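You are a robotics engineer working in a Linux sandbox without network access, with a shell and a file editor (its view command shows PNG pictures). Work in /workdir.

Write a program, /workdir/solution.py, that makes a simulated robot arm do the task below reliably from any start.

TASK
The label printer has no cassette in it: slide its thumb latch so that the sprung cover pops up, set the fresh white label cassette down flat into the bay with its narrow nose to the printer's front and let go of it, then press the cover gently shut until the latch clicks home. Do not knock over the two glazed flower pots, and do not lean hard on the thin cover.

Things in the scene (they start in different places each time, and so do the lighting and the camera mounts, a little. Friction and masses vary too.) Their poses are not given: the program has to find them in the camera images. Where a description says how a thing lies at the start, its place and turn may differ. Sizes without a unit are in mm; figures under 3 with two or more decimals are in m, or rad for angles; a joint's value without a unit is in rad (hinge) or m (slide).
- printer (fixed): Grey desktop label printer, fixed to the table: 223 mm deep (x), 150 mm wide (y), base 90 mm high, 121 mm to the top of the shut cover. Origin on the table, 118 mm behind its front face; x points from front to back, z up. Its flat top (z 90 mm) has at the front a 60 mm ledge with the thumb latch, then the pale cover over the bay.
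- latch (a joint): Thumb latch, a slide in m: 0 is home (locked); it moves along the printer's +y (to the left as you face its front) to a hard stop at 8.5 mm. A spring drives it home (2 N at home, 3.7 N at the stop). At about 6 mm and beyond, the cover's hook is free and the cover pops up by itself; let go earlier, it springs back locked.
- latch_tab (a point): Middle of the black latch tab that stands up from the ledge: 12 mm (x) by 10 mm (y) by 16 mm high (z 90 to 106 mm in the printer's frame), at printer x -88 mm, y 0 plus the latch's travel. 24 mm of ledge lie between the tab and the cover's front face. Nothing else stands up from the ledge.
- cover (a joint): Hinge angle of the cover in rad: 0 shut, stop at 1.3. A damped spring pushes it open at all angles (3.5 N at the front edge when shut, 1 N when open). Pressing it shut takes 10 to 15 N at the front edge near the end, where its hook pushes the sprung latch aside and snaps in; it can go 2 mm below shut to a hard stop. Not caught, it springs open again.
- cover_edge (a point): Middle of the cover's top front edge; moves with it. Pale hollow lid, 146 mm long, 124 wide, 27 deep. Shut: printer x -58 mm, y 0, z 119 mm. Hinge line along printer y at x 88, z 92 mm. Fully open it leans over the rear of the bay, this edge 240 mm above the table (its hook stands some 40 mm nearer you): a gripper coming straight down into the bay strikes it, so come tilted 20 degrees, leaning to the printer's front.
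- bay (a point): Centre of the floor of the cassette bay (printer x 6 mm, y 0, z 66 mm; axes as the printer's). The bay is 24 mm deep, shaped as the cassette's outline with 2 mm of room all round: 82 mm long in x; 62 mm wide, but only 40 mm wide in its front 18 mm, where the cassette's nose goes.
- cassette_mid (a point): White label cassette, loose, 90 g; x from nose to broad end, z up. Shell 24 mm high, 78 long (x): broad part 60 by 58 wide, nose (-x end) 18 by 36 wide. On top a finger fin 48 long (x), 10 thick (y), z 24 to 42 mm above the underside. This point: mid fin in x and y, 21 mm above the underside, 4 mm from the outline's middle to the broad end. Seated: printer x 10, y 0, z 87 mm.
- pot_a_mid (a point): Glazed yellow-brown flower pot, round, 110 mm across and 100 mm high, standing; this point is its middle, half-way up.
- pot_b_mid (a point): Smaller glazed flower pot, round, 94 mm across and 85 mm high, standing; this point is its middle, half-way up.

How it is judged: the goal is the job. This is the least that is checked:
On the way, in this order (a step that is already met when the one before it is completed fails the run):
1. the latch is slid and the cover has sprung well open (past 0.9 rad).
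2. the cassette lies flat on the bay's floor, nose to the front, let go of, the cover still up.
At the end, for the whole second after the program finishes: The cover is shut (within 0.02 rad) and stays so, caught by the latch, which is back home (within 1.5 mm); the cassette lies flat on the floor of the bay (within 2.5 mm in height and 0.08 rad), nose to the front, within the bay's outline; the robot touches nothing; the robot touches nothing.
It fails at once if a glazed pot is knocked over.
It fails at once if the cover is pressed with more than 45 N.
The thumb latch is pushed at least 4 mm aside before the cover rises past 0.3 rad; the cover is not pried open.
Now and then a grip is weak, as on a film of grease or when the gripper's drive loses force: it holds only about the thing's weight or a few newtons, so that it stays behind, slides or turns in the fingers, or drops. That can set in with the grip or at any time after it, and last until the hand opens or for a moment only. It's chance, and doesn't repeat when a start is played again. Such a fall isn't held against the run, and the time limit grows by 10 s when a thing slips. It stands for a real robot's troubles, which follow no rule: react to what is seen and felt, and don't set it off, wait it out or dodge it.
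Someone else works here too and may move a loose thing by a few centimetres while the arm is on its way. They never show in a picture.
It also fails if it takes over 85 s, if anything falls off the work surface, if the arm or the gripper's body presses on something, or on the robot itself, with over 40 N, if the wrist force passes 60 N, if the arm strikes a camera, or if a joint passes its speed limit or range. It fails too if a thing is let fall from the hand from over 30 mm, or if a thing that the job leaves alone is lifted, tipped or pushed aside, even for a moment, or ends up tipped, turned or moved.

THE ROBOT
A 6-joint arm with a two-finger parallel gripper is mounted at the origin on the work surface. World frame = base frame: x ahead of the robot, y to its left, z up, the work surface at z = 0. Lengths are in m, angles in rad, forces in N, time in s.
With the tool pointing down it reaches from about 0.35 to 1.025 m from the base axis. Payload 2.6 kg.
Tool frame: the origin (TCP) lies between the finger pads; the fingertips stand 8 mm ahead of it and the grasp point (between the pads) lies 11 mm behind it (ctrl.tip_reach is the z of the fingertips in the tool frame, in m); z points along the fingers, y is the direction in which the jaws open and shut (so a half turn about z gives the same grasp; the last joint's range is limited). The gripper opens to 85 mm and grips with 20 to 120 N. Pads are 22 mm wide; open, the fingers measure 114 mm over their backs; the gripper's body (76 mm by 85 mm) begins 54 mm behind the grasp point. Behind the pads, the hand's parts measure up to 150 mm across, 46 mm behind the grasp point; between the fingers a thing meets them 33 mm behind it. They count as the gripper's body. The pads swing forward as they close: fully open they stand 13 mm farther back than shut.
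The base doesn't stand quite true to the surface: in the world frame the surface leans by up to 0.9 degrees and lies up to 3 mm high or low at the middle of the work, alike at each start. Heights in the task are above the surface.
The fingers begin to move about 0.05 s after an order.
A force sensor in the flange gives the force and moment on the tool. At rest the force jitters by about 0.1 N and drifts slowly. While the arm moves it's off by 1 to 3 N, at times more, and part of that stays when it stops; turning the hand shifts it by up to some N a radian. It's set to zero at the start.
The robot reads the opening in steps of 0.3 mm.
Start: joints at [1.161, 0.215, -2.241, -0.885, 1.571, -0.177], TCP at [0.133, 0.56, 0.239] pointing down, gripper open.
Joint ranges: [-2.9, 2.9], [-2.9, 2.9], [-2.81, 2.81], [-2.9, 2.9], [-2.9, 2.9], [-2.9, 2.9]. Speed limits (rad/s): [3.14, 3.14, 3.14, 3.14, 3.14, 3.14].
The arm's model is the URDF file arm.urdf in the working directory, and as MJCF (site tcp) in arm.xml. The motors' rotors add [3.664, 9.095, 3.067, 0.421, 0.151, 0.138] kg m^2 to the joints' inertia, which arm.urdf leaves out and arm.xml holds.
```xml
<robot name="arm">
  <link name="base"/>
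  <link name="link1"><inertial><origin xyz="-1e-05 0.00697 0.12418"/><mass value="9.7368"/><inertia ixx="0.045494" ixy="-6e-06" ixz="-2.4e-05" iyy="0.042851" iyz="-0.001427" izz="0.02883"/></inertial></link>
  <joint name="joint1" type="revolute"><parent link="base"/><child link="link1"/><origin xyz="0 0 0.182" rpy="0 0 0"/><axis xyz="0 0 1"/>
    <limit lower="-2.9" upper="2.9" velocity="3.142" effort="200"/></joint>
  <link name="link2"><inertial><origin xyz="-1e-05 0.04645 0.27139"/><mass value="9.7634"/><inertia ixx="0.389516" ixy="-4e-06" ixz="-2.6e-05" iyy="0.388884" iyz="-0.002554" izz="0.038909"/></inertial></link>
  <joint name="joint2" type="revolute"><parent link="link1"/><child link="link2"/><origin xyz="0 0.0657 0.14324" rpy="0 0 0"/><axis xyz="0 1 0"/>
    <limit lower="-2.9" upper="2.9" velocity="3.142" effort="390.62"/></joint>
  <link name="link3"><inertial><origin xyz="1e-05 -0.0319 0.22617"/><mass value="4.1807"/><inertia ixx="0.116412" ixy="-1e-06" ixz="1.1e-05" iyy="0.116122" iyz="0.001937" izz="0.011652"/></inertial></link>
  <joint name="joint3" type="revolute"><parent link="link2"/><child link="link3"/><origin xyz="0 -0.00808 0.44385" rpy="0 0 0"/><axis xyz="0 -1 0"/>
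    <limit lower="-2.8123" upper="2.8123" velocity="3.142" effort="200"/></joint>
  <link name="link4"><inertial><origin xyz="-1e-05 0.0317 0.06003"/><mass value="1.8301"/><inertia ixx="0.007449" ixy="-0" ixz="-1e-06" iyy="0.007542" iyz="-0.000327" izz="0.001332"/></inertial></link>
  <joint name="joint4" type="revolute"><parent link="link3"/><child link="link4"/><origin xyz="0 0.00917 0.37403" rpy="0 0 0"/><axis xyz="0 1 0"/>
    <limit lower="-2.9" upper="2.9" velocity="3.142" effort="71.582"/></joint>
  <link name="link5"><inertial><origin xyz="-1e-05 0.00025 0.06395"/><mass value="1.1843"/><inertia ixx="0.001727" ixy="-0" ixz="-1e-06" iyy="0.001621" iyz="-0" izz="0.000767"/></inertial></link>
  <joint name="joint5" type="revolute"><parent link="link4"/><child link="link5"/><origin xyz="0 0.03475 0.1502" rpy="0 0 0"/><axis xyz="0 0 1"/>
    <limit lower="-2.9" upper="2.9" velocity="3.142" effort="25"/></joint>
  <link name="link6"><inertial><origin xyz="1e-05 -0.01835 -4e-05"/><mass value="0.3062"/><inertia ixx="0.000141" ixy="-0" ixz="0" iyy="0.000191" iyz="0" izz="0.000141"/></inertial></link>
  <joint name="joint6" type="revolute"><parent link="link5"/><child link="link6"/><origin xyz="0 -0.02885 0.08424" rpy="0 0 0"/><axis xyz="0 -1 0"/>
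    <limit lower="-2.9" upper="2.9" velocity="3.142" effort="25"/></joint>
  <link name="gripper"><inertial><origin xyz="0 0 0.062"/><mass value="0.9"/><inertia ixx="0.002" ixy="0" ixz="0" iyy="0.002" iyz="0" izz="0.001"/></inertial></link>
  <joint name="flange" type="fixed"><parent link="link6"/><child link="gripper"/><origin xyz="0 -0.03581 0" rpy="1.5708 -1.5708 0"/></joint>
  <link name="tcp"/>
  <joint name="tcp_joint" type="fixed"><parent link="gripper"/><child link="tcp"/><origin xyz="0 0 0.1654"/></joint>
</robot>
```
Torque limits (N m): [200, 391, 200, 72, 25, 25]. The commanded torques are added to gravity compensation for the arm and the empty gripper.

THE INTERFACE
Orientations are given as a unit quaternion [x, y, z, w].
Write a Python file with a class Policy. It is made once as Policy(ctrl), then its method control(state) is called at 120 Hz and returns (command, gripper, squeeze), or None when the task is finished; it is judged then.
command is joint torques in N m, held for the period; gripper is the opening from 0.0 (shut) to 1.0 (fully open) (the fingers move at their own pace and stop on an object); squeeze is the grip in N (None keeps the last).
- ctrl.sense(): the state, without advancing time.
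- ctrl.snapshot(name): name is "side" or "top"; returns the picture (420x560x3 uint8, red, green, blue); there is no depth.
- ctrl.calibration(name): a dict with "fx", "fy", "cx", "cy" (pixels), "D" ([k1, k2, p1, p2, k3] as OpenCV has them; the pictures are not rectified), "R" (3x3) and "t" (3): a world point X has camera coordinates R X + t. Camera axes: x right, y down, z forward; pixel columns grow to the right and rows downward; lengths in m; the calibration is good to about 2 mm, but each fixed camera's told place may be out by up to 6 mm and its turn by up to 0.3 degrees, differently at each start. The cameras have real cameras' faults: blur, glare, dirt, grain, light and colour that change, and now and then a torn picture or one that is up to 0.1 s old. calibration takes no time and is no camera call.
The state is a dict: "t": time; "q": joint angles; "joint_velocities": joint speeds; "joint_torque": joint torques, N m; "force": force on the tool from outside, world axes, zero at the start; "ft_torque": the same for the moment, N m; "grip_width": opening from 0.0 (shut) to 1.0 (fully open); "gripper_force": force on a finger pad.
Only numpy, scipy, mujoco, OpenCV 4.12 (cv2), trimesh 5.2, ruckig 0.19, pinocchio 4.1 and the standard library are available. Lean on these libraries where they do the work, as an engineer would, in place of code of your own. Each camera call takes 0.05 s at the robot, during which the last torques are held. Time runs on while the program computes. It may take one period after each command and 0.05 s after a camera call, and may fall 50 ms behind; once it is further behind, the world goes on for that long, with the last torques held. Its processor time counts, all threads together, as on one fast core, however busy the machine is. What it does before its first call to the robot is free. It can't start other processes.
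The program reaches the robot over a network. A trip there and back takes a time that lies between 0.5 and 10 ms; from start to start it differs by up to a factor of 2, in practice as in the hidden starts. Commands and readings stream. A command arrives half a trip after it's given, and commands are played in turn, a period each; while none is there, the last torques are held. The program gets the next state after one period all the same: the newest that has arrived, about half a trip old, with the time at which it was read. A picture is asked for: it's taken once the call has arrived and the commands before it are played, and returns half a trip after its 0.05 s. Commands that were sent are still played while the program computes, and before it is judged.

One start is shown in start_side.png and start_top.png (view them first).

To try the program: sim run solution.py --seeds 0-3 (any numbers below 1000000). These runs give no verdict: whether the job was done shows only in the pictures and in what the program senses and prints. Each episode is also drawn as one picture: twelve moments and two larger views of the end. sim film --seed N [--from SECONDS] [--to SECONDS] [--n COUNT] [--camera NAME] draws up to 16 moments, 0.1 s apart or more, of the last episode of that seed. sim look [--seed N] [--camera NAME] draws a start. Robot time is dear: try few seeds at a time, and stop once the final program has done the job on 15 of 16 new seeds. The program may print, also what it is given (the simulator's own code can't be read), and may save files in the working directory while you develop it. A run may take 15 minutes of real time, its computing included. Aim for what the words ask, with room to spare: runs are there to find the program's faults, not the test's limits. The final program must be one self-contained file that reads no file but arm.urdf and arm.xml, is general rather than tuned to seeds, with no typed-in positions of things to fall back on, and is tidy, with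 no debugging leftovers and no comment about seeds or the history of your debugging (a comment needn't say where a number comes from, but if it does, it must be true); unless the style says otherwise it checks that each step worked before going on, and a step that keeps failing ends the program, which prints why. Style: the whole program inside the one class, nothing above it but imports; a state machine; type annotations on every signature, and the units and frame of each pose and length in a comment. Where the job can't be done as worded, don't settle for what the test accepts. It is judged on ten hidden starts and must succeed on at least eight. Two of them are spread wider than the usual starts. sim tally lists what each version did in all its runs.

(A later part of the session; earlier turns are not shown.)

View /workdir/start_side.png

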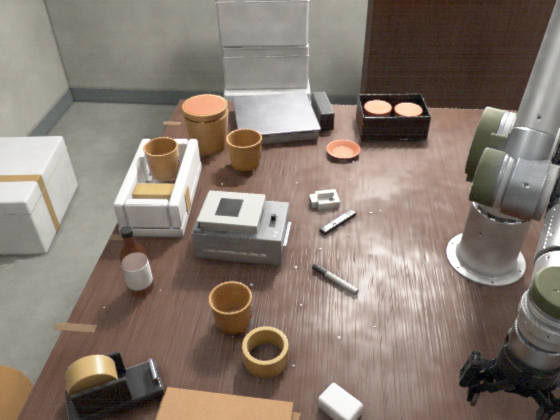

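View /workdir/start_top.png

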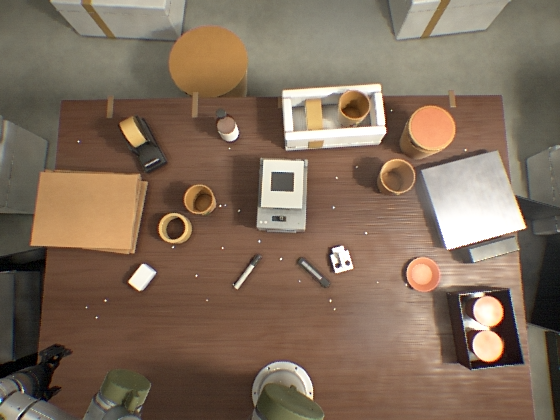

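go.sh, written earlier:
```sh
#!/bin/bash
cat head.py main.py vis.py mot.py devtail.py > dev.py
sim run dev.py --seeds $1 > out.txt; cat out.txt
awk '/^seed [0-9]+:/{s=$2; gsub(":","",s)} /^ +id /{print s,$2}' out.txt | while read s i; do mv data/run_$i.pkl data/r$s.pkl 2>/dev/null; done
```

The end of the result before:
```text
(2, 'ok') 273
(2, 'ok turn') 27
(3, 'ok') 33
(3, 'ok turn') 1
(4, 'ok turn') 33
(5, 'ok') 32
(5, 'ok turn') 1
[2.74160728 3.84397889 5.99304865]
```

```bash
cd /workdir; (cat devtail0.py; echo "MODES={59586:('rim',-.019,0,0)}"; cat inj.py) > devtail.py; ./go.sh 3,20,21,22 | grep -v -E "drawn|-> (touch|unlatch|survey|pick|carry|insert|shut|find)"
```

```text
seed 3: ran (52.39 s, 1.72 s of it while the program computed)
  peaks (forces smoothed over 0.04 s; joint_speed as a share of its limit): {'wrist_N': 16.25, 'joint_speed': 0.66}; upsets: ['cassette was moved 25 mm at 2.7 s']
  printed:
    0.0 cassette [-0.1069, -0.2687, 0.0004, -1.0274, 0.0, 0.0] 1.6514 [-0.1067, -0.2701, -0.0002, -1.0214, -0.0511, -0.0205] 1.6683
    4.6 shift [0.0, 0.0, 0.0004]
    6.1 shift [-0.0012, 0.0, 0.0]
    8.9 shift [0.0, 0.0031, 0.0]
    9.7 cover 1.3 [-4.0, 94.0, 314.0]
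    11.5 cassette [-0.1186, -0.2468, -0.0004, -1.0277, 0.0, 0.0] 1.6613 [-0.1187, -0.2476, -0.0006, -1.0254, -0.0329, -0.0233] 1.6764
    18.6 inhand [0.0003, 0.0, 0.0014, -0.0, 0.0093, -0.0] 1.2876 [0.0004, 0.0, 0.0014, -0.0, 0.007, -0.0] 1.2875
    19.1 -> let go
    21.4 cassette [-0.0057, 0.0007, 0.073, -0.0329, 0.0, 0.0] 0.8779 [-0.0145, -0.0002, 0.0875, -0.0048, 0.5489, -0.0131] 1.4839
    26.0 -> set aside
    28.6 -> let go
    31.2 cassette [-0.0601, 0.0506, 0.0919, -1.5676, 0.0, 0.0] 1.6338 [-0.0603, 0.0499, 0.0916, -1.569, -0.0275, -0.0074] 1.6355
    38.3 inhand [-0.0001, 0.0, 0.0015, -0.0, 0.0071, -0.0] 1.2593 [-0.0002, 0.0, 0.0015, -0.0, 0.009, -0.0] 1.2594
    40.5 insert [0.0001, -0.0001, -0.0011] [0.0247, 0.0399]
    42.5 cassette [0.0064, -0.0004, 0.0663, 0.0065, 0.0, 0.0] 1.5225 [0.0062, 0.0004, 0.0658, 0.0022, -0.0097, 0.0352] 1.5766
    49.3 press [-0.0314, 0.0003, 0.1243]
    50.6 cover 0.025 [257.0, 175.0, 36.0]
    Done: the cassette is in the bay and the cover is latched.
    id 59586
seed 20: ran (34.56 s, 1.01 s of it while the program computed)
  peaks (forces smoothed over 0.04 s; joint_speed as a share of its limit): {'wrist_N': 16.74, 'joint_speed': 0.49}; upsets: ['cassette was moved 26 mm at 1.9 s']
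  printed:
    0.0 cassette [-0.0204, 0.4644, 0.0049, 0.039, 0.0, 0.0] 1.6874 [-0.02, 0.4644, 0.005, 0.0468, -0.0241, -0.0064] 1.6952
    5.3 shift [0.0, 0.0, -0.0018]
    6.7 shift [-0.0029, 0.0, 0.0]
    9.5 shift [0.0, 0.0036, 0.0]
    10.2 cover 1.3 [-15.0, 53.0, 132.0]
    12.5 cassette [-0.0414, 0.4805, 0.0081, 0.0398, 0.0, 0.0] 1.6503 [-0.0413, 0.4807, 0.0081, 0.0426, -0.008, 0.0096] 1.6534
    20.1 inhand [0.0006, -0.0, 0.0008, -0.0, 0.0095, -0.0] 1.0489 [0.0006, -0.0, 0.0009, -0.0, 0.0126, -0.0] 1.0491
    22.3 insert [0.0002, -0.0001, -0.0014] [0.0079, 0.0135]
    24.6 cassette [0.0063, -0.0004, 0.0654, 0.001, 0.0, 0.0] 1.6526 [0.0065, -0.0001, 0.0651, 0.0039, -0.0061, 0.0128] 1.6587
    31.6 press [-0.0314, 0.0001, 0.1243]
    32.8 cover 0.0 [227.0, 155.0, 52.0]
    Done: the cassette is in the bay and the cover is latched.
    id 14613
seed 21: ran (33.55 s, 1.05 s of it while the program computed)
  peaks (forces smoothed over 0.04 s; joint_speed as a share of its limit): {'wrist_N': 16.62, 'joint_speed': 0.65}
  printed:
    0.0 cassette [-0.1266, 0.372, 0.0112, 1.853, 0.0, 0.0] 1.5575 [-0.1264, 0.3728, 0.0111, 1.8571, -0.0276, -0.0206] 1.5771
    5.1 shift [0.0, 0.0, -0.001]
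    6.8 shift [0.0023, 0.0, 0.0]
    8.9 shift [0.0, -0.0068, 0.0]
    9.6 cover 1.3 [-16.0, 64.0, 209.0]
    11.6 cassette [-0.1265, 0.3727, 0.0083, 1.8515, 0.0, 0.0] 1.5702 [-0.1263, 0.3735, 0.0082, 1.8559, -0.0202, -0.0171] 1.5829
    19.4 inhand [-0.0013, 0.0, 0.0015, 0.0, -0.0085, -0.0] 1.048 [-0.0006, 0.0, 0.0011, 0.0, -0.0375, -0.0] 1.0536
    21.7 insert [0.0003, -0.0002, -0.0013] [-0.0206, 0.0091]
    23.7 cassette [0.0065, -0.0002, 0.0657, 0.0008, 0.0, 0.0] 1.4256 [0.006, 0.0001, 0.0656, 0.0012, 0.0193, 0.0154] 1.4599
    30.6 press [-0.0315, 0.0002, 0.124]
    31.8 cover 0.0 [188.0, 103.0, 8.0]
    Done: the cassette is in the bay and the cover is latched.
    id 93470
seed 22: ran (47.75 s, 1.57 s of it while the program computed)
  peaks (forces smoothed over 0.04 s; joint_speed as a share of its limit): {'wrist_N': 15.08, 'joint_speed': 0.48}
  printed:
    0.0 cassette [-0.124, 0.4281, 0.009, 1.6152, 0.0, 0.0] 1.7053 [-0.124, 0.4286, 0.0088, 1.6162, -0.0259, -0.0021] 1.7179
    5.1 shift [0.0, 0.0, -0.0011]
    6.8 shift [0.0019, 0.0, 0.0]
    9.4 shift [0.0, 0.0002, 0.0]
    10.1 cover 1.3 [-9.0, 50.0, 265.0]
    12.3 cassette [-0.1243, 0.4285, 0.0094, 1.6128, 0.0, 0.0] 1.6566 [-0.1242, 0.4291, 0.0096, 1.6173, -0.0322, -0.0073] 1.6697
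    'pick' failed at 17.0 s because the grip is too weak to lift with.
    17.0 -> let go
    19.1 cassette [-0.1245, 0.4286, 0.009, 1.6127, 0.0, 0.0] 1.6722 [-0.1244, 0.4291, 0.0096, 1.6124, -0.0308, -0.0101] 1.6804
    'pick' failed at 23.8 s because the grip is too weak to lift with.
    23.8 -> let go
    25.9 cassette [-0.1247, 0.4288, 0.0092, 1.611, 0.0, 0.0] 1.6617 [-0.1244, 0.4291, 0.0095, 1.615, -0.019, -0.014] 1.6667
    33.4 inhand [-0.0001, -0.0, 0.0018, -0.0, -0.0246, 0.0] 1.1244 [0.0001, -0.0, 0.0017, -0.0, -0.0348, 0.0] 1.1273
    35.6 insert [0.0002, -0.0003, -0.001] [-0.0258, 0.0256]
    37.6 cassette [0.0061, -0.0009, 0.0658, 0.002, 0.0, 0.0] 1.5344 [0.006, -0.0004, 0.0658, 0.0032, 0.0048, 0.0255] 1.5563
    44.7 press [-0.0314, 0.0002, 0.1243]
    46.0 cover 0.025 [202.0, 118.0, 5.0]
    Done: the cassette is in the bay and the cover is latched.
    id 99964
4 run
```

```bash
cd /workdir; python - <<'E'
import pickle,numpy as np
d=pickle.load(open('data/r22.pkl','rb'))
for a,b in((16.4,17.2),(23.2,24.0),(29.9,30.9)):
    print([(round(l['grip_width']*85,1),round(float(l['gripper_force']),1)) for l in d['log'] if a<l['t']<b][::7])
E
cat head.py main.py vis.py mot.py | grep -v "self.dbg(" > solution.py; awk 'length>110{print FILENAME": "FNR": "length}' solution.py; cat solution.py
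```

```text
[(31.9, 0.0), (31.6, 0.0), (23.7, 0.0), (15.1, 0.0), (8.2, 61.5), (8.2, 61.7), (8.2, 61.7), (8.2, 61.7), (8.6, 49.1), (9.6, 7.6), (10.0, 4.6), (13.4, 0.0), (22.0, 0.0), (30.6, 0.0)]
[(31.9, 0.0), (31.9, 0.0), (25.1, 0.0), (16.1, 0.0), (8.2, 60.1), (8.2, 61.8), (8.2, 61.7), (8.2, 61.7), (8.6, 49.1), (10.0, 6.5), (10.0, 3.2), (12.0, 0.0), (20.6, 0.0), (29.2, 0.0)]
[(31.9, 0.0), (31.9, 0.0), (31.9, 0.0), (31.9, 0.0), (26.1, 0.0), (17.5, 0.0), (8.9, 29.3), (8.2, 61.7), (8.2, 61.7), (8.2, 61.7), (8.2, 61.7), (8.2, 61.7), (8.2, 61.7), (8.2, 61.4), (8.2, 61.4), (8.2, 61.5), (8.2, 61.5)]
solution.py: 336: 124
solution.py: 447: 113
solution.py: 497: 114
from collections import Counter, deque
from dataclasses import dataclass
from itertools import product
from typing import Any, Callable, Generator, Optional, Sequence

import cv2
import mujoco
import numpy as np
from scipy.interpolate import CubicSpline
from scipy.spatial.transform import Rotation


class Policy:
    """Opens the label printer, seats the cassette and shuts the cover.

    The printer is found by fitting edge models to both cameras and is then located exactly by
    touch, which also corrects the cameras. Each state of the machine is a generator that yields
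    once per control period and returns the name of the next state.

    Units are m, rad, N and s throughout. Frames:
      world     the robot's base.
      printer   origin on the table, x from front to back, z up.
      cover     origin on the hinge line, axes as the printer's when shut.
      cassette  origin in the middle of the outline's underside, x from nose to broad end, z up.
      hand      origin at the TCP, y along the jaws' travel, z from the fingertips to the wrist.
    A "frame" is a 4x4 transform into the world. A "pose" is (x, y, z, yaw, pitch, roll), in the
    world unless another frame is named.
    """

    Steps = Generator[None, None, Any]
    Box = tuple[np.ndarray, np.ndarray]  # frame of its centre (world), half sizes (m)

    # The things (m).
    DECK = 0.090                                    # z of the flat top, printer frame
    BASE_SOLID = (-0.118, 0.105, 0.075, 0.0, 0.090)  # printer frame, as in Shape.solids
    TAB_SOLID = (-0.094, -0.082, 0.005, 0.090, 0.106)
    HINGE = np.array([0.088, 0.0, 0.092])           # printer frame
    COVER_FRONT = -0.058                            # x of the shut cover's front, printer frame
    COVER_OPEN = 1.3                                # rad
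    TAB_AT_STOP = 0.0035                            # y of the slid tab's pushed face, printer frame
    BAY = np.array([0.006, 0.0, 0.066])             # a seated cassette's origin, printer frame
    LANDMARK = np.array([0.0, 0.0, 0.105])          # where the cameras are aligned, printer frame
    SHELL = 0.024                                   # z of the shell's top, cassette frame
    POTS = ((0.055, 0.100), (0.047, 0.085))         # radius and height

    # The robot.
    PERIOD = 1 / 120
    STROKE = 0.085                                  # m, jaws fully open
    PAD = 0.011                                     # m, half a pad's width
    LINK_BOXES = (                                  # centre and half sizes (m), link frames
        ("link6", (0.0, 0.015, 0.0), (0.045, 0.065, 0.045)),
        ("link5", (0.0, 0.0, 0.030), (0.045, 0.045, 0.090)),
        ("link4", (0.0, 0.035, 0.050), (0.050, 0.050, 0.100)),
        ("link3", (0.0, -0.035, 0.185), (0.055, 0.060, 0.240)),
        ("link2", (0.0, 0.050, 0.220), (0.070, 0.070, 0.290)))
    STIFFNESS = np.array([1700.0, 4050.0, 1800.0, 390.0, 150.0, 125.0])  # N m / rad
    DAMPING = np.array([205.0, 495.0, 200.0, 33.0, 11.0, 9.0])           # N m s / rad
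    DRY_FRICTION = np.array([8.3, 21.5, 9.3, 3.95, 1.19, 1.06])          # N m
    VISCOUS_FRICTION = np.array([4.0, 12.0, 4.6, 1.0, 0.5, 0.4])         # N m s / rad
    TORQUE_LIMIT = np.array([200.0, 391.0, 200.0, 72.0, 25.0, 25.0])     # N m

    # The job.
    WORK_AREA = (0.20, 0.90, -0.60, 0.60)           # x and y range that is searched, m, world
    TRAVEL_HEIGHT = 0.160                           # m, TCP above the table: clears pots and tab
    OVER_COVER = 0.285                              # m, TCP above the table: clears the open cover
    TAB_OPENING, FIN_OPENING = 0.050, 0.032         # m between the pads
    GRASPS = (                                      # best first: the hand's lean to the nose (rad)
        (0.35, 0.004), (0.28, 0.004), (0.21, -0.002),  # and its x on the fin (m, cassette frame)
        (0.45, -0.008), (0.55, -0.008))
    SPARE_GRASPS = ((0.0, 0.004), (0.3, 0.004), (-0.3, 0.004), (0.65, -0.006), (0.8, -0.006))
    TIP_GAP = 0.0025                                # m, from fingertips to shell before gripping
    SQUEEZE = 60.0                                  # N
    SEEN = 0.85                                     # edge contrast from which a fit counts
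    BETTER = 0.15                                   # gain in contrast that favours a freer fit
    TRIES = 4                                       # setbacks in one state that end the program
    VISITS = 10                                     # entries to one state that end the program

    class Setback(Exception):
        """A step did not work; the text says why."""

    @dataclass
    class Shape:
        """A thing's model, all in m in the thing's own frame."""
        edges: np.ndarray    # a row per sample: point, tangent, way to the darker side, weight
        solids: list         # boxes (x0, x1, half width, z0, z1)
        plan: list           # seen from above: (polygon, brightness), painted in turn
        plan_height: float   # z of the plane in which the plan lies

    class Camera:
        """A pinhole view with its latest picture, freed of distortion."""

        def __init__(self, calibration: dict) -> None:
            c = calibration
            lens = np.array([[c["fx"], 0, c["cx"]], [0, c["fy"], c["cy"]], [0, 0, 1]])
            rotation, shift = np.array(c["R"]), np.array(c["t"])
            self.matrix = lens @ np.c_[rotation, shift]  # world (m) to homogeneous pixels
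            self.place = -rotation.T @ shift             # m, world
            self.maps = cv2.initUndistortRectifyMap(
                lens, np.array(c["D"], float), None, lens, (560, 420), cv2.CV_32FC1)
            self.grey = self.slope = np.empty(0)

        def develop(self, pictures: list) -> None:
            """Merges pictures by their median, against grain and tears, and finds the edges."""
            mix = np.float32([0.2, 0.5, 0.3])
            greys = [picture.astype(np.float32) @ mix for picture in pictures]
            grey = np.median([g * (greys[0].mean() / g.mean()) for g in greys], axis=0)
            self.grey = cv2.remap(grey, *self.maps, cv2.INTER_CUBIC)
            slope = np.dstack([cv2.Scharr(self.grey, -1, *d, scale=1 / 32) for d in ((1, 0), (0, 1))])
            level = np.sqrt(cv2.GaussianBlur((slope ** 2).sum(2), (0, 0), 6) + 4.0)
            self.slope = slope / level[..., None]  # in units of the local contrast

        def project(self, frames: np.ndarray, points: np.ndarray) -> np.ndarray:
            """Pixels (..., 2, n) of points (n, 3; m) that are given in frames (..., 4, 4)."""
            rays = (self.matrix @ frames) @ np.c_[points, np.ones(len(points))].T
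            return rays[..., :2, :] / rays[..., 2:, :]

        def align(self, seen: np.ndarray, true: np.ndarray, point: np.ndarray) -> None:
            """Shifts the view so that a point (m) of the frame `true` falls where it was seen."""
            shift = self.project(seen, point[None]) - self.project(true, point[None])
            self.matrix[:2] += shift * self.matrix[2]

    def __init__(self, ctrl: Any) -> None:
        cv2.setNumThreads(1)
        self.ctrl = ctrl
        self.model = mujoco.MjModel.from_xml_path("arm.xml")
        self.model.opt.gravity[:] = 0.0             # the robot compensates for gravity itself
        self.data = mujoco.MjData(self.model)
        self.random = np.random.default_rng(0)
        self._build_shapes()
        self.cameras = {name: self.Camera(ctrl.calibration(name)) for name in ("top", "side")}

        self.printer = self.cassette = np.eye(4)    # frames as last found
        self.pots: dict[tuple, np.ndarray] = {}     # frames by radius and height (m)
        self.grasp = np.eye(4)                      # planned hand frame in the cassette frame
        self.put_down: Optional[np.ndarray] = None  # cassette frame, if it must be moved first
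        self.held: Optional[np.ndarray] = None      # cassette frame in the hand frame, while held
        self.ledge_pitch = 0.0                      # rad, of the hand at the latch

        self.sensed: dict = {}
        self.wrenches: deque = deque(maxlen=12)     # force (N) and moment (N m), world axes
        self.zero = np.zeros(6)
        self.target = np.zeros((3, 6))              # joint angles, speeds and accelerations
        self.friction = 0.9 * self.DRY_FRICTION
        self.trim = np.zeros(6)
        self.parked = True
        self.opening = self.STROKE                  # m, as ordered

        # State: what it does, and the state that follows a setback in it.
        self.states: dict[str, tuple[Callable, str]] = {
            "survey": (self._survey, "survey"),
            "touch printer": (self._touch_printer, "touch printer"),
            "unlatch": (self._unlatch, "unlatch"),
            "find cassette": (self._find_cassette, "find cassette"),
            "pick": (self._pick, "let go"),
            "set aside": (self._set_aside, "let go"),
            "carry": (self._carry, "let go"),
            "insert": (self._insert, "let go"),
            "let go": (self._let_go, "let go"),
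            "shut cover": (self._shut_cover, "shut cover"),
        }
        self.setbacks: Counter = Counter()
        self.visits: Counter = Counter()
        self._enter("survey")

    def control(self, state: dict) -> Optional[tuple[np.ndarray, float, float]]:
        self.sensed = state
        self.wrenches.append(np.r_[state["force"], state["ft_torque"]])
        try:
            next(self.steps)
        except StopIteration as finished:
            if finished.value == "done":
                print("Done: the cassette is in the bay and the cover is latched.")
                return None
            self._enter(finished.value)
        except self.Setback as setback:
            self.setbacks[self.state] += 1
            if self.setbacks[self.state] >= self.TRIES:
                print(f"Giving up: '{self.state}' failed {self.TRIES} times, last because {setback}.")
                return None
            print(f"'{self.state}' failed at {state['t']:.1f} s because {setback}.")
            self._halt()
            self._enter(self.states[self.state][1])
        if self.visits[self.state] >= self.VISITS:
            print(f"Giving up: the job keeps coming back to '{self.state}'.")
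            return None
        return self._servo(), self.opening / self.STROKE, self.SQUEEZE

    def _enter(self, state: str) -> None:
        self.visits[state] += 1
        self.state, self.steps = state, self.states[state][0]()

    # ------------------------------------------------------------------ states

    def _survey(self) -> Steps:
        """Finds the printer, the pots and the cassette while the arm is out of the way."""
        self._halt()
        yield from self._look(pictures=5)
        if self._find_printer() < self.SEEN:
            raise self.Setback("the printer is not to be seen")
        self._find_pots()
        if not self._locate_cassette():
            raise self.Setback("the cassette is not to be seen")
        return "touch printer"

    def _touch_printer(self) -> Steps:
        """Feels for the ledge and the cover's front, the fingers either side of the tab."""
        for self.ledge_pitch in np.radians([0, 3, 6, 9]):
            if all(self._solve(self._at_ledge(-0.100, 0, z)) is not None for z in (-0.005, 0.020)):
                break
        self.opening = self.TAB_OPENING
        yield from self._travel(self._at_ledge(-0.091, 0, 0.045), [self._at_ledge(-0.091, 0, 0.012)])
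        touched = yield from self._feel(self._at_ledge(-0.091, 0, -0.014), 0.010, 2.5)
        if touched is None:
            raise self.Setback("the ledge was not felt")
        self._shift_printer([0, 0, touched[2, 3] - self._at_ledge(-0.091, 0, 0)[2, 3]])

        yield from self._move(self._at_ledge(-0.086, 0, 0.004))
        touched = yield from self._feel(self._at_ledge(-0.052, 0, 0.004), 0.015, 3.0)
        if touched is None:
            raise self.Setback("the cover's front was not felt")
        x, _, z = self._in_printer(touched)[:3]
        pad_edge = x + self.PAD / np.cos(self.ledge_pitch) + (0.119 - z) * np.tan(self.ledge_pitch)
        self._shift_printer([pad_edge - self.COVER_FRONT, 0, 0])
        yield from self._move(self._at_ledge(-0.094, 0.006, 0.004))
        return "unlatch"

    def _unlatch(self) -> Steps:
        """Slides the tab to its stop, which also tells where the printer is sideways."""
        if self.setbacks["unlatch"]:
            self.opening = self.TAB_OPENING
            yield from self._travel(self._at_ledge(-0.094, 0, 0.045), [self._at_ledge(-0.094, 0, 0.004)])
        touched = yield from self._feel(self._at_ledge(-0.094, 0.045, 0.004), 0.015, 8.0)
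        if touched is None:
            raise self.Setback("the latch's stop was not felt")
        pad_face = self._in_printer(touched)[1] - self._width() / 2
        yield from self._wait(0.4)
        self._shift_printer([0, pad_face - self.TAB_AT_STOP, 0])
        yield from self._move(self._at_ledge(-0.096, 0.012, 0.004), self._at_ledge(-0.096, 0.012, 0.050))
        for _ in range(3):
            if (yield from self._see_cover()) > 1.1:
                return "find cassette"
        raise self.Setback("the cover did not spring open")

    def _find_cassette(self) -> Steps:
        """Looks at the cassette again from close by: it may have been moved, dropped or seated."""
        yield from self._park()
        self.opening = self.FIN_OPENING
        yield from self._travel(self._lookout(0.030 + 0.04 * self.setbacks["find cassette"]))
        yield from self._look()
        if not self._locate_cassette():
            raise self.Setback("the cassette is not to be seen")
        if self._is_seated():
            return "shut cover"
        self._find_pots()
        self._plan_grasp()
        return "pick"

    def _pick(self) -> Steps:
        """Feels for the shell's top with the fingertips, grips the fin and lifts."""
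        grasp = self.cassette @ self.grasp
        yield from self._travel(self._hover(grasp), [self._raised(grasp, 0.030)])
        touched = yield from self._feel(self._raised(grasp, 0.004), 0.035, 4.0)
        if touched is None:
            touched = yield from self._feel(self._raised(grasp, -0.016), 0.012, 2.5)
        if touched is None or (touched - grasp)[2, 3] > 0.008:
< truncated lines 272-753 >
...WARP_INVERSE_MAP)
        yaws, likeness = np.arange(turns) * 2 * np.pi / turns, []
        for turn in self._frame(np.c_[np.zeros((turns, 3)), yaws])[:, :2, :2]:
            stencil = np.zeros((4 * (2 * reach + 1),) * 2, np.float32)
            for polygon, brightness in shape.plan:
                corners = 4 * (polygon @ turn.T / pixel + reach) + 1.5
                cv2.fillPoly(stencil, [corners.round().astype(np.int32)], brightness)
            stencil = cv2.resize(stencil, None, fx=0.25, fy=0.25, interpolation=cv2.INTER_AREA)
            likeness.append(cv2.matchTemplate(flat, stencil, cv2.TM_CCOEFF_NORMED))
        best, best_turn, frames = np.max(likeness, axis=0), np.argmax(likeness, axis=0), []
        for _ in range(count):
            column, row = cv2.minMaxLoc(best)[3]
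            frames.append(self._frame([area[0] + column * pixel, area[2] + row * pixel, level,
                                       yaws[best_turn[row, column]]]))
            cv2.circle(best, (column, row), reach // 2, -1.0, -1)
        return frames

    def _best_fit(self, shape: Shape, guesses: Sequence, spread: Sequence, cameras: Sequence,
                  others: list[Box]) -> tuple[np.ndarray, float]:
        """Fits each guess roughly and the best of them finely."""
        fits = [self._fit(shape, guess, spread, cameras, others, rounds=3) for guess in guesses]
        frame = fits[int(np.argmax([score for _, score in fits]))][0]
        return self._fit(shape, frame, 0.5 * np.array(spread), cameras, others)

    def _find_printer(self) -> float:
        """Fits the shut printer in each camera and makes them agree; returns the top view's score."""
        top, side, shape = self.cameras["top"], self.cameras["side"], self.printer_shape
        guesses = self._candidates(shape, 0.0, self.WORK_AREA, 0.006, 48, 3)
        from_top, score = self._best_fit(shape, guesses, [0.004, 0.004, 0, 0.04], [top], [])
        from_side, side_score = self._best_fit(shape, [from_top] * 3, [0.008, 0.010, 0, 0.01], [side], [])
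        gap = self._pose(np.linalg.inv(from_top) @ from_side)
        self.printer = from_top @ self._frame([0.5 * gap[0], 0.3 * gap[1], 0,
                                               0.4 * np.arcsin(np.sin(gap[3]))])
        top.align(from_top, self.printer, self.LANDMARK)
        side.align(from_side, self.printer, self.LANDMARK)
        return min(score, side_score)

    def _find_pots(self) -> None:
        """Fits the pots' rims; a pot that is not seen is taken to be where it was last."""
        cameras = list(self.cameras.values())
        arm = self._robot_boxes(self.sensed["q"], self._width())
        for shape, size in zip(self.pot_shapes, self.POTS):
            taken = [frame for other, frame in self.pots.items() if other != size]
            guesses = [g for g in self._candidates(shape, self.printer[2, 3], self.WORK_AREA, 0.003, 1, 10)
                       if all(np.linalg.norm((g - pot)[:2, 3]) > size[0] for pot in taken)]
            frame, score = self._best_fit(shape, guesses, [0.004, 0.004, 0.003], cameras, arm)
            if score > (1.5 if size in self.pots else 1.0) * self.SEEN:
                self.pots[size] = frame

    # ------------------------------------------------------------------ motion

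    def _kinematics(self, q: np.ndarray) -> tuple[np.ndarray, np.ndarray]:
        """The hand frame and its Jacobian (world axes) at joint angles q."""
        self.data.qpos[:] = q
        mujoco.mj_kinematics(self.model, self.data)
        mujoco.mj_comPos(self.model, self.data)
        site, frame, jacobian = self.data.site("tcp"), np.eye(4), np.zeros((6, 6))
        mujoco.mj_jacSite(self.model, self.data, jacobian[:3], jacobian[3:], site.id)
        frame[:3, :3], frame[:3, 3] = site.xmat.reshape(3, 3) * [1, -1, -1], site.xpos
        return frame, jacobian

    def _hand(self) -> np.ndarray:
        """The hand frame as measured."""
        return self._kinematics(self.sensed["q"])[0]

    def _goal(self) -> np.ndarray:
        """The hand frame as ordered."""
        return self._kinematics(self.target[0])[0]

    def _solve(self, frame: np.ndarray) -> Optional[np.ndarray]:
        """Joint angles for a hand frame, elbow up; None if out of range or too near the base."""
        bearing = np.arctan2(frame[1, 3], frame[0, 3]) - 0.2
        turn = (bearing - np.arctan2(frame[1, 0], frame[0, 0]) + np.pi) % (2 * np.pi) - np.pi
        q = np.array([bearing, 0.1, -2.2, -0.75, np.pi / 2, turn])
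        for _ in range(30):
            hand, jacobian = self._kinematics(q)
            twist = cv2.Rodrigues(frame[:3, :3] @ hand[:3, :3].T)[0].ravel()
            error = np.r_[frame[:3, 3] - hand[:3, 3], twist]
            if np.abs(error).max() < 1e-6:
                wrist = self.data.body("link4").xpos  # m, world
                in_range = np.all(np.abs(q) < self.model.jnt_range[:, 1] - 0.03) and q[2] < 0
                return q if in_range and (np.hypot(*wrist[:2]) > 0.15 or wrist[2] > 0.42) else None
            step = np.linalg.solve(jacobian.T @ jacobian + 1e-7 * np.eye(6), jacobian.T @ error)
            q = q + step * min(1.0, 0.4 / np.abs(step).max())
        return None

    def _through(self, frames: Sequence, start: Optional[np.ndarray] = None) -> np.ndarray:
        """A leg: joint angles from `start` (else the present order) through the hand frames."""
        leg = [self.target[0] if start is None else start, *map(self._solve, frames)]
        if any(q is None for q in leg) or np.abs(np.diff(leg, axis=0)).max() > 1.5:
            raise self.Setback("the way is out of the arm's reach")
        return np.array(leg)

    def _lines(self, frames: Sequence, start: np.ndarray) -> list[np.ndarray]:
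        """Legs that take the hand in straight lines from joint angles `start` to each frame."""
        legs = []
        for frame in frames:
            first = self._pose(self._kinematics(start)[0])
            change = self._pose(frame) - first
            change[3] = (change[3] + np.pi) % (2 * np.pi) - np.pi
            legs.append(self._through(self._frame(first + np.outer([0.25, 0.5, 0.75, 1], change)), start))
            start = legs[-1][-1]
        return legs

    def _room(self, q: np.ndarray, scene: list[Box]) -> float:
        """Clearance (m) of the hand, the wrist and what is held."""
        movers = self._robot_boxes(q, max(self.opening, 0.010))[:5]
        if self.held is not None:
            movers += self._boxes(self._kinematics(q)[0] @ self.held, self.cassette_shape.solids[:2])
        return self._clearance(movers, scene)

    def _detours(self, q: np.ndarray, scatter: int) -> list[list]:
        """No waypoint, a few obvious ones near joint angles q, and `scatter` random ones."""
        x, y, z, *turn = self._in_printer(self._kinematics(q)[0])
        front, high = min(x - 0.04, -0.08), self.OVER_COVER + 0.05  # m, printer frame, as are the poses
        poses = [(x - 0.01, y + 0.10, z, *turn), (x - 0.01, y - 0.10, z, *turn),
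                 (x, y, z + 0.04, *turn), (x, y, high, *turn), (front, y, z, *turn),
                 (front, y, z + 0.03, turn[0]), (front, y, high, turn[0])]
        poses += list(self.random.uniform([x - 0.12, y - 0.12, z, turn[0], -0.5],
                                          [x + 0.02, y + 0.12, z + 0.08, turn[0], 0.1], (scatter, 5)))
        waypoints = [self._solve(self.printer @ self._frame(pose)) for pose in poses]
        return [[]] + [[waypoint] for waypoint in waypoints if waypoint is not None]

    def _route(self, start: np.ndarray, end: np.ndarray) -> list[np.ndarray]:
        """Legs of a short joint-space route that keeps clear of the cover and the pots."""
        scene, clear = self._scene_boxes(), {}
        needed = min(0.020, self._room(start, scene) - 0.005, self._room(end, scene) - 0.005)

        def is_clear(leg: np.ndarray) -> bool:
            if leg.tobytes() not in clear:
                way = np.linspace(*leg, 4 + int(12 * np.abs(leg[1] - leg[0])[:5].max()))
                clear[leg.tobytes()] = all(self._room(q, scene) > needed for q in way[1:])
            return clear[leg.tobytes()]

        for scatter in (0, 16):
            routes = [np.array([start, *a, *b, end])
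                      for a, b in product(self._detours(start, scatter), self._detours(end, scatter))]
            costs = [np.linalg.norm(np.diff(r, axis=0)[:, :4], axis=1).sum() + 0.1 * len(r) for r in routes]
            for index in np.argsort(costs):
                legs = [routes[index][i:i + 2] for i in range(len(routes[index]) - 1)]
                if all(map(is_clear, [legs[-1], *legs])):
                    return legs
        raise self.Setback("no clear way was found")

    def _travel(self, hover: np.ndarray, descent: Sequence = ()) -> Steps:
        """Rises to travel height, goes round the things to a hand frame, then straight on."""
        yield from self._park()
        end = self._solve(hover)
        if end is None:
            raise self.Setback("the place is out of the arm's reach")
        legs = []
        if self._height(self._goal()) < self.TRAVEL_HEIGHT - 0.020:
            legs += self._lines([self._hover(self._goal())], self.target[0])
        legs += self._route(legs[-1][-1] if legs else self.target[0], end)
        yield from self._follow(legs + self._lines(descent, end))

    def _move(self, *frames: np.ndarray, speed: float = 0.25) -> Steps:
        """Straight lines to the hand frames, at a mean `speed` of at most that many m/s."""
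        yield from self._follow(self._lines(frames, self.target[0]), speed)

    def _length(self, leg: np.ndarray) -> float:
        """Length (m) of the TCP's way along a leg."""
        points = [self._kinematics(q)[0][:3, 3] for q in leg]
        return float(np.linalg.norm(np.diff(points, axis=0), axis=1).sum())

    def _follow(self, legs: Sequence, speed: float = 0.3, limit: float = 18.0) -> Steps:
        """Runs the legs with minimum jerk, a little overlapped; stops at a bump of `limit` N."""
        plan, begin, last = [], 0.0, 0.0
        for leg in legs:
            length, turn = self._length(leg), np.abs(leg[-1] - leg[0]).max()
            duration = max(0.25, length / speed, np.sqrt(4.0 * length), turn / 1.1, np.sqrt(0.9 * turn))
            begin += last - 0.25 * min(last, duration)
            plan.append((CubicSpline(np.linspace(0, 1, len(leg)), leg - leg[0]), begin, duration))
            last = duration
        start, quiet = self.target[0].copy(), np.linalg.norm(self._wrench()[:3])
        for time in np.arange(self.PERIOD, begin + last + self.PERIOD, self.PERIOD):
            self.target, self.parked = np.array([start, np.zeros(6), np.zeros(6)]), False
            for spline, since, duration in plan:
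                u = min(max((time - since) / duration, 0.0), 1.0)
                s = u ** 3 * (10 - 15 * u + 6 * u * u)
                rate, gain = 30 * (u - u * u) ** 2 / duration, 60 * (u - u * u) * (1 - 2 * u) / duration ** 2
                slope = spline(s, 1)
                self.target += [spline(s), slope * rate, slope * gain + spline(s, 2) * rate ** 2]
            yield from self._tick()
            if np.linalg.norm(self._wrench()[:3]) > limit + quiet:
                raise self.Setback("the hand bumped into something")

    def _feel(self, frame: np.ndarray, speed: float, force: float, tare: bool = True) -> Steps:
        """Creeps towards a hand frame at `speed` m/s until `force` N oppose it.

        Returns the hand frame at the touch, or None if there was none.
        """
        leg = self._lines([frame], self.target[0])[0]
        spline, length = CubicSpline(np.linspace(0, 1, len(leg)), leg), self._length(leg)
        direction = (frame - self._goal())[:3, 3] / length
        if tare:
            yield from self._tare()
        s, rate = 0.0, 0.0
        while s < 1:
            gain = (speed / length - rate) / 0.07
            rate += gain * self.PERIOD
            s += rate * self.PERIOD
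            self.target, self.parked = np.array([spline(s), spline(s, 1) * rate, spline(s, 1) * gain]), False
            yield from self._tick()
            felt = self._wrench()[:3]
            if -felt @ direction > force or np.linalg.norm(felt) > force + 10:
                self._halt()
                return self._hand()
        self._halt()
        return None

    def _release(self) -> Steps:
        """Opens the jaws and draws the fingers up off the fin."""
        self.held, self.opening = None, self.FIN_OPENING
        yield from self._wait(0.35)
        if self._height(self._goal()) < self.TRAVEL_HEIGHT - 0.030:
            yield from self._move(self._raised(self._goal(), 0.025))

    def _tick(self) -> Steps:
        """Lets one period pass, watching that what is held is still between the pads."""
        yield
        if self.held is not None and self._width() < 0.004:
            self.cassette, self.held = self._hand() @ self.held, None
            yield from self._brake(0.15)
            raise self.Setback("the cassette slipped out of the fingers")

    def _wait(self, seconds: float) -> Steps:
        for _ in range(round(seconds / self.PERIOD)):
            yield from self._tick()

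    def _brake(self, seconds: float) -> Steps:
        self.target[2] = -self.target[1] / seconds
        for _ in range(round(seconds / self.PERIOD)):
            self.target[:2] += self.target[1:] * self.PERIOD
            yield

    def _halt(self) -> None:
        self.target = np.array([self.sensed["q"], np.zeros(6), np.zeros(6)])

    def _park(self) -> Steps:
        """Leaves the resting arm to its joints' friction, so that it stays put without orders."""
        if not self.parked:
            yield from self._wait(0.1)
            self.parked = True
            yield from self._wait(0.025)

    def _servo(self) -> np.ndarray:
        """Joint torques (N m): PD, inertia, and a dry friction whose size is learnt while moving."""
        if self.parked:
            return np.zeros(6)
        q, speed, acceleration = self.target
        error = q - self.sensed["q"]
        sliding = np.tanh((speed + 8.0 * error) / 0.0007)
        drift = 2.0 * self.PERIOD * self.STIFFNESS * error
        self.friction = np.clip(self.friction + drift * sliding * np.tanh(np.abs(speed) / 0.003),
                                0.6 * self.DRY_FRICTION, 1.4 * self.DRY_FRICTION)
        self.trim = np.clip(self.trim * (1 - 2.0 * self.PERIOD) + drift,
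                            -0.3 * self.DRY_FRICTION, 0.3 * self.DRY_FRICTION)
        self.data.qpos[:], self.data.qvel[:], self.data.qacc[:] = q, speed, acceleration
        mujoco.mj_inverse(self.model, self.data)
        torque = (self.data.qfrc_inverse + self.STIFFNESS * error + self.trim
                  + self.DAMPING * (speed - self.sensed["joint_velocities"])
                  + self.friction * sliding + self.VISCOUS_FRICTION * speed)
        return np.clip(torque, -0.5 * self.TORQUE_LIMIT, 0.5 * self.TORQUE_LIMIT)
```

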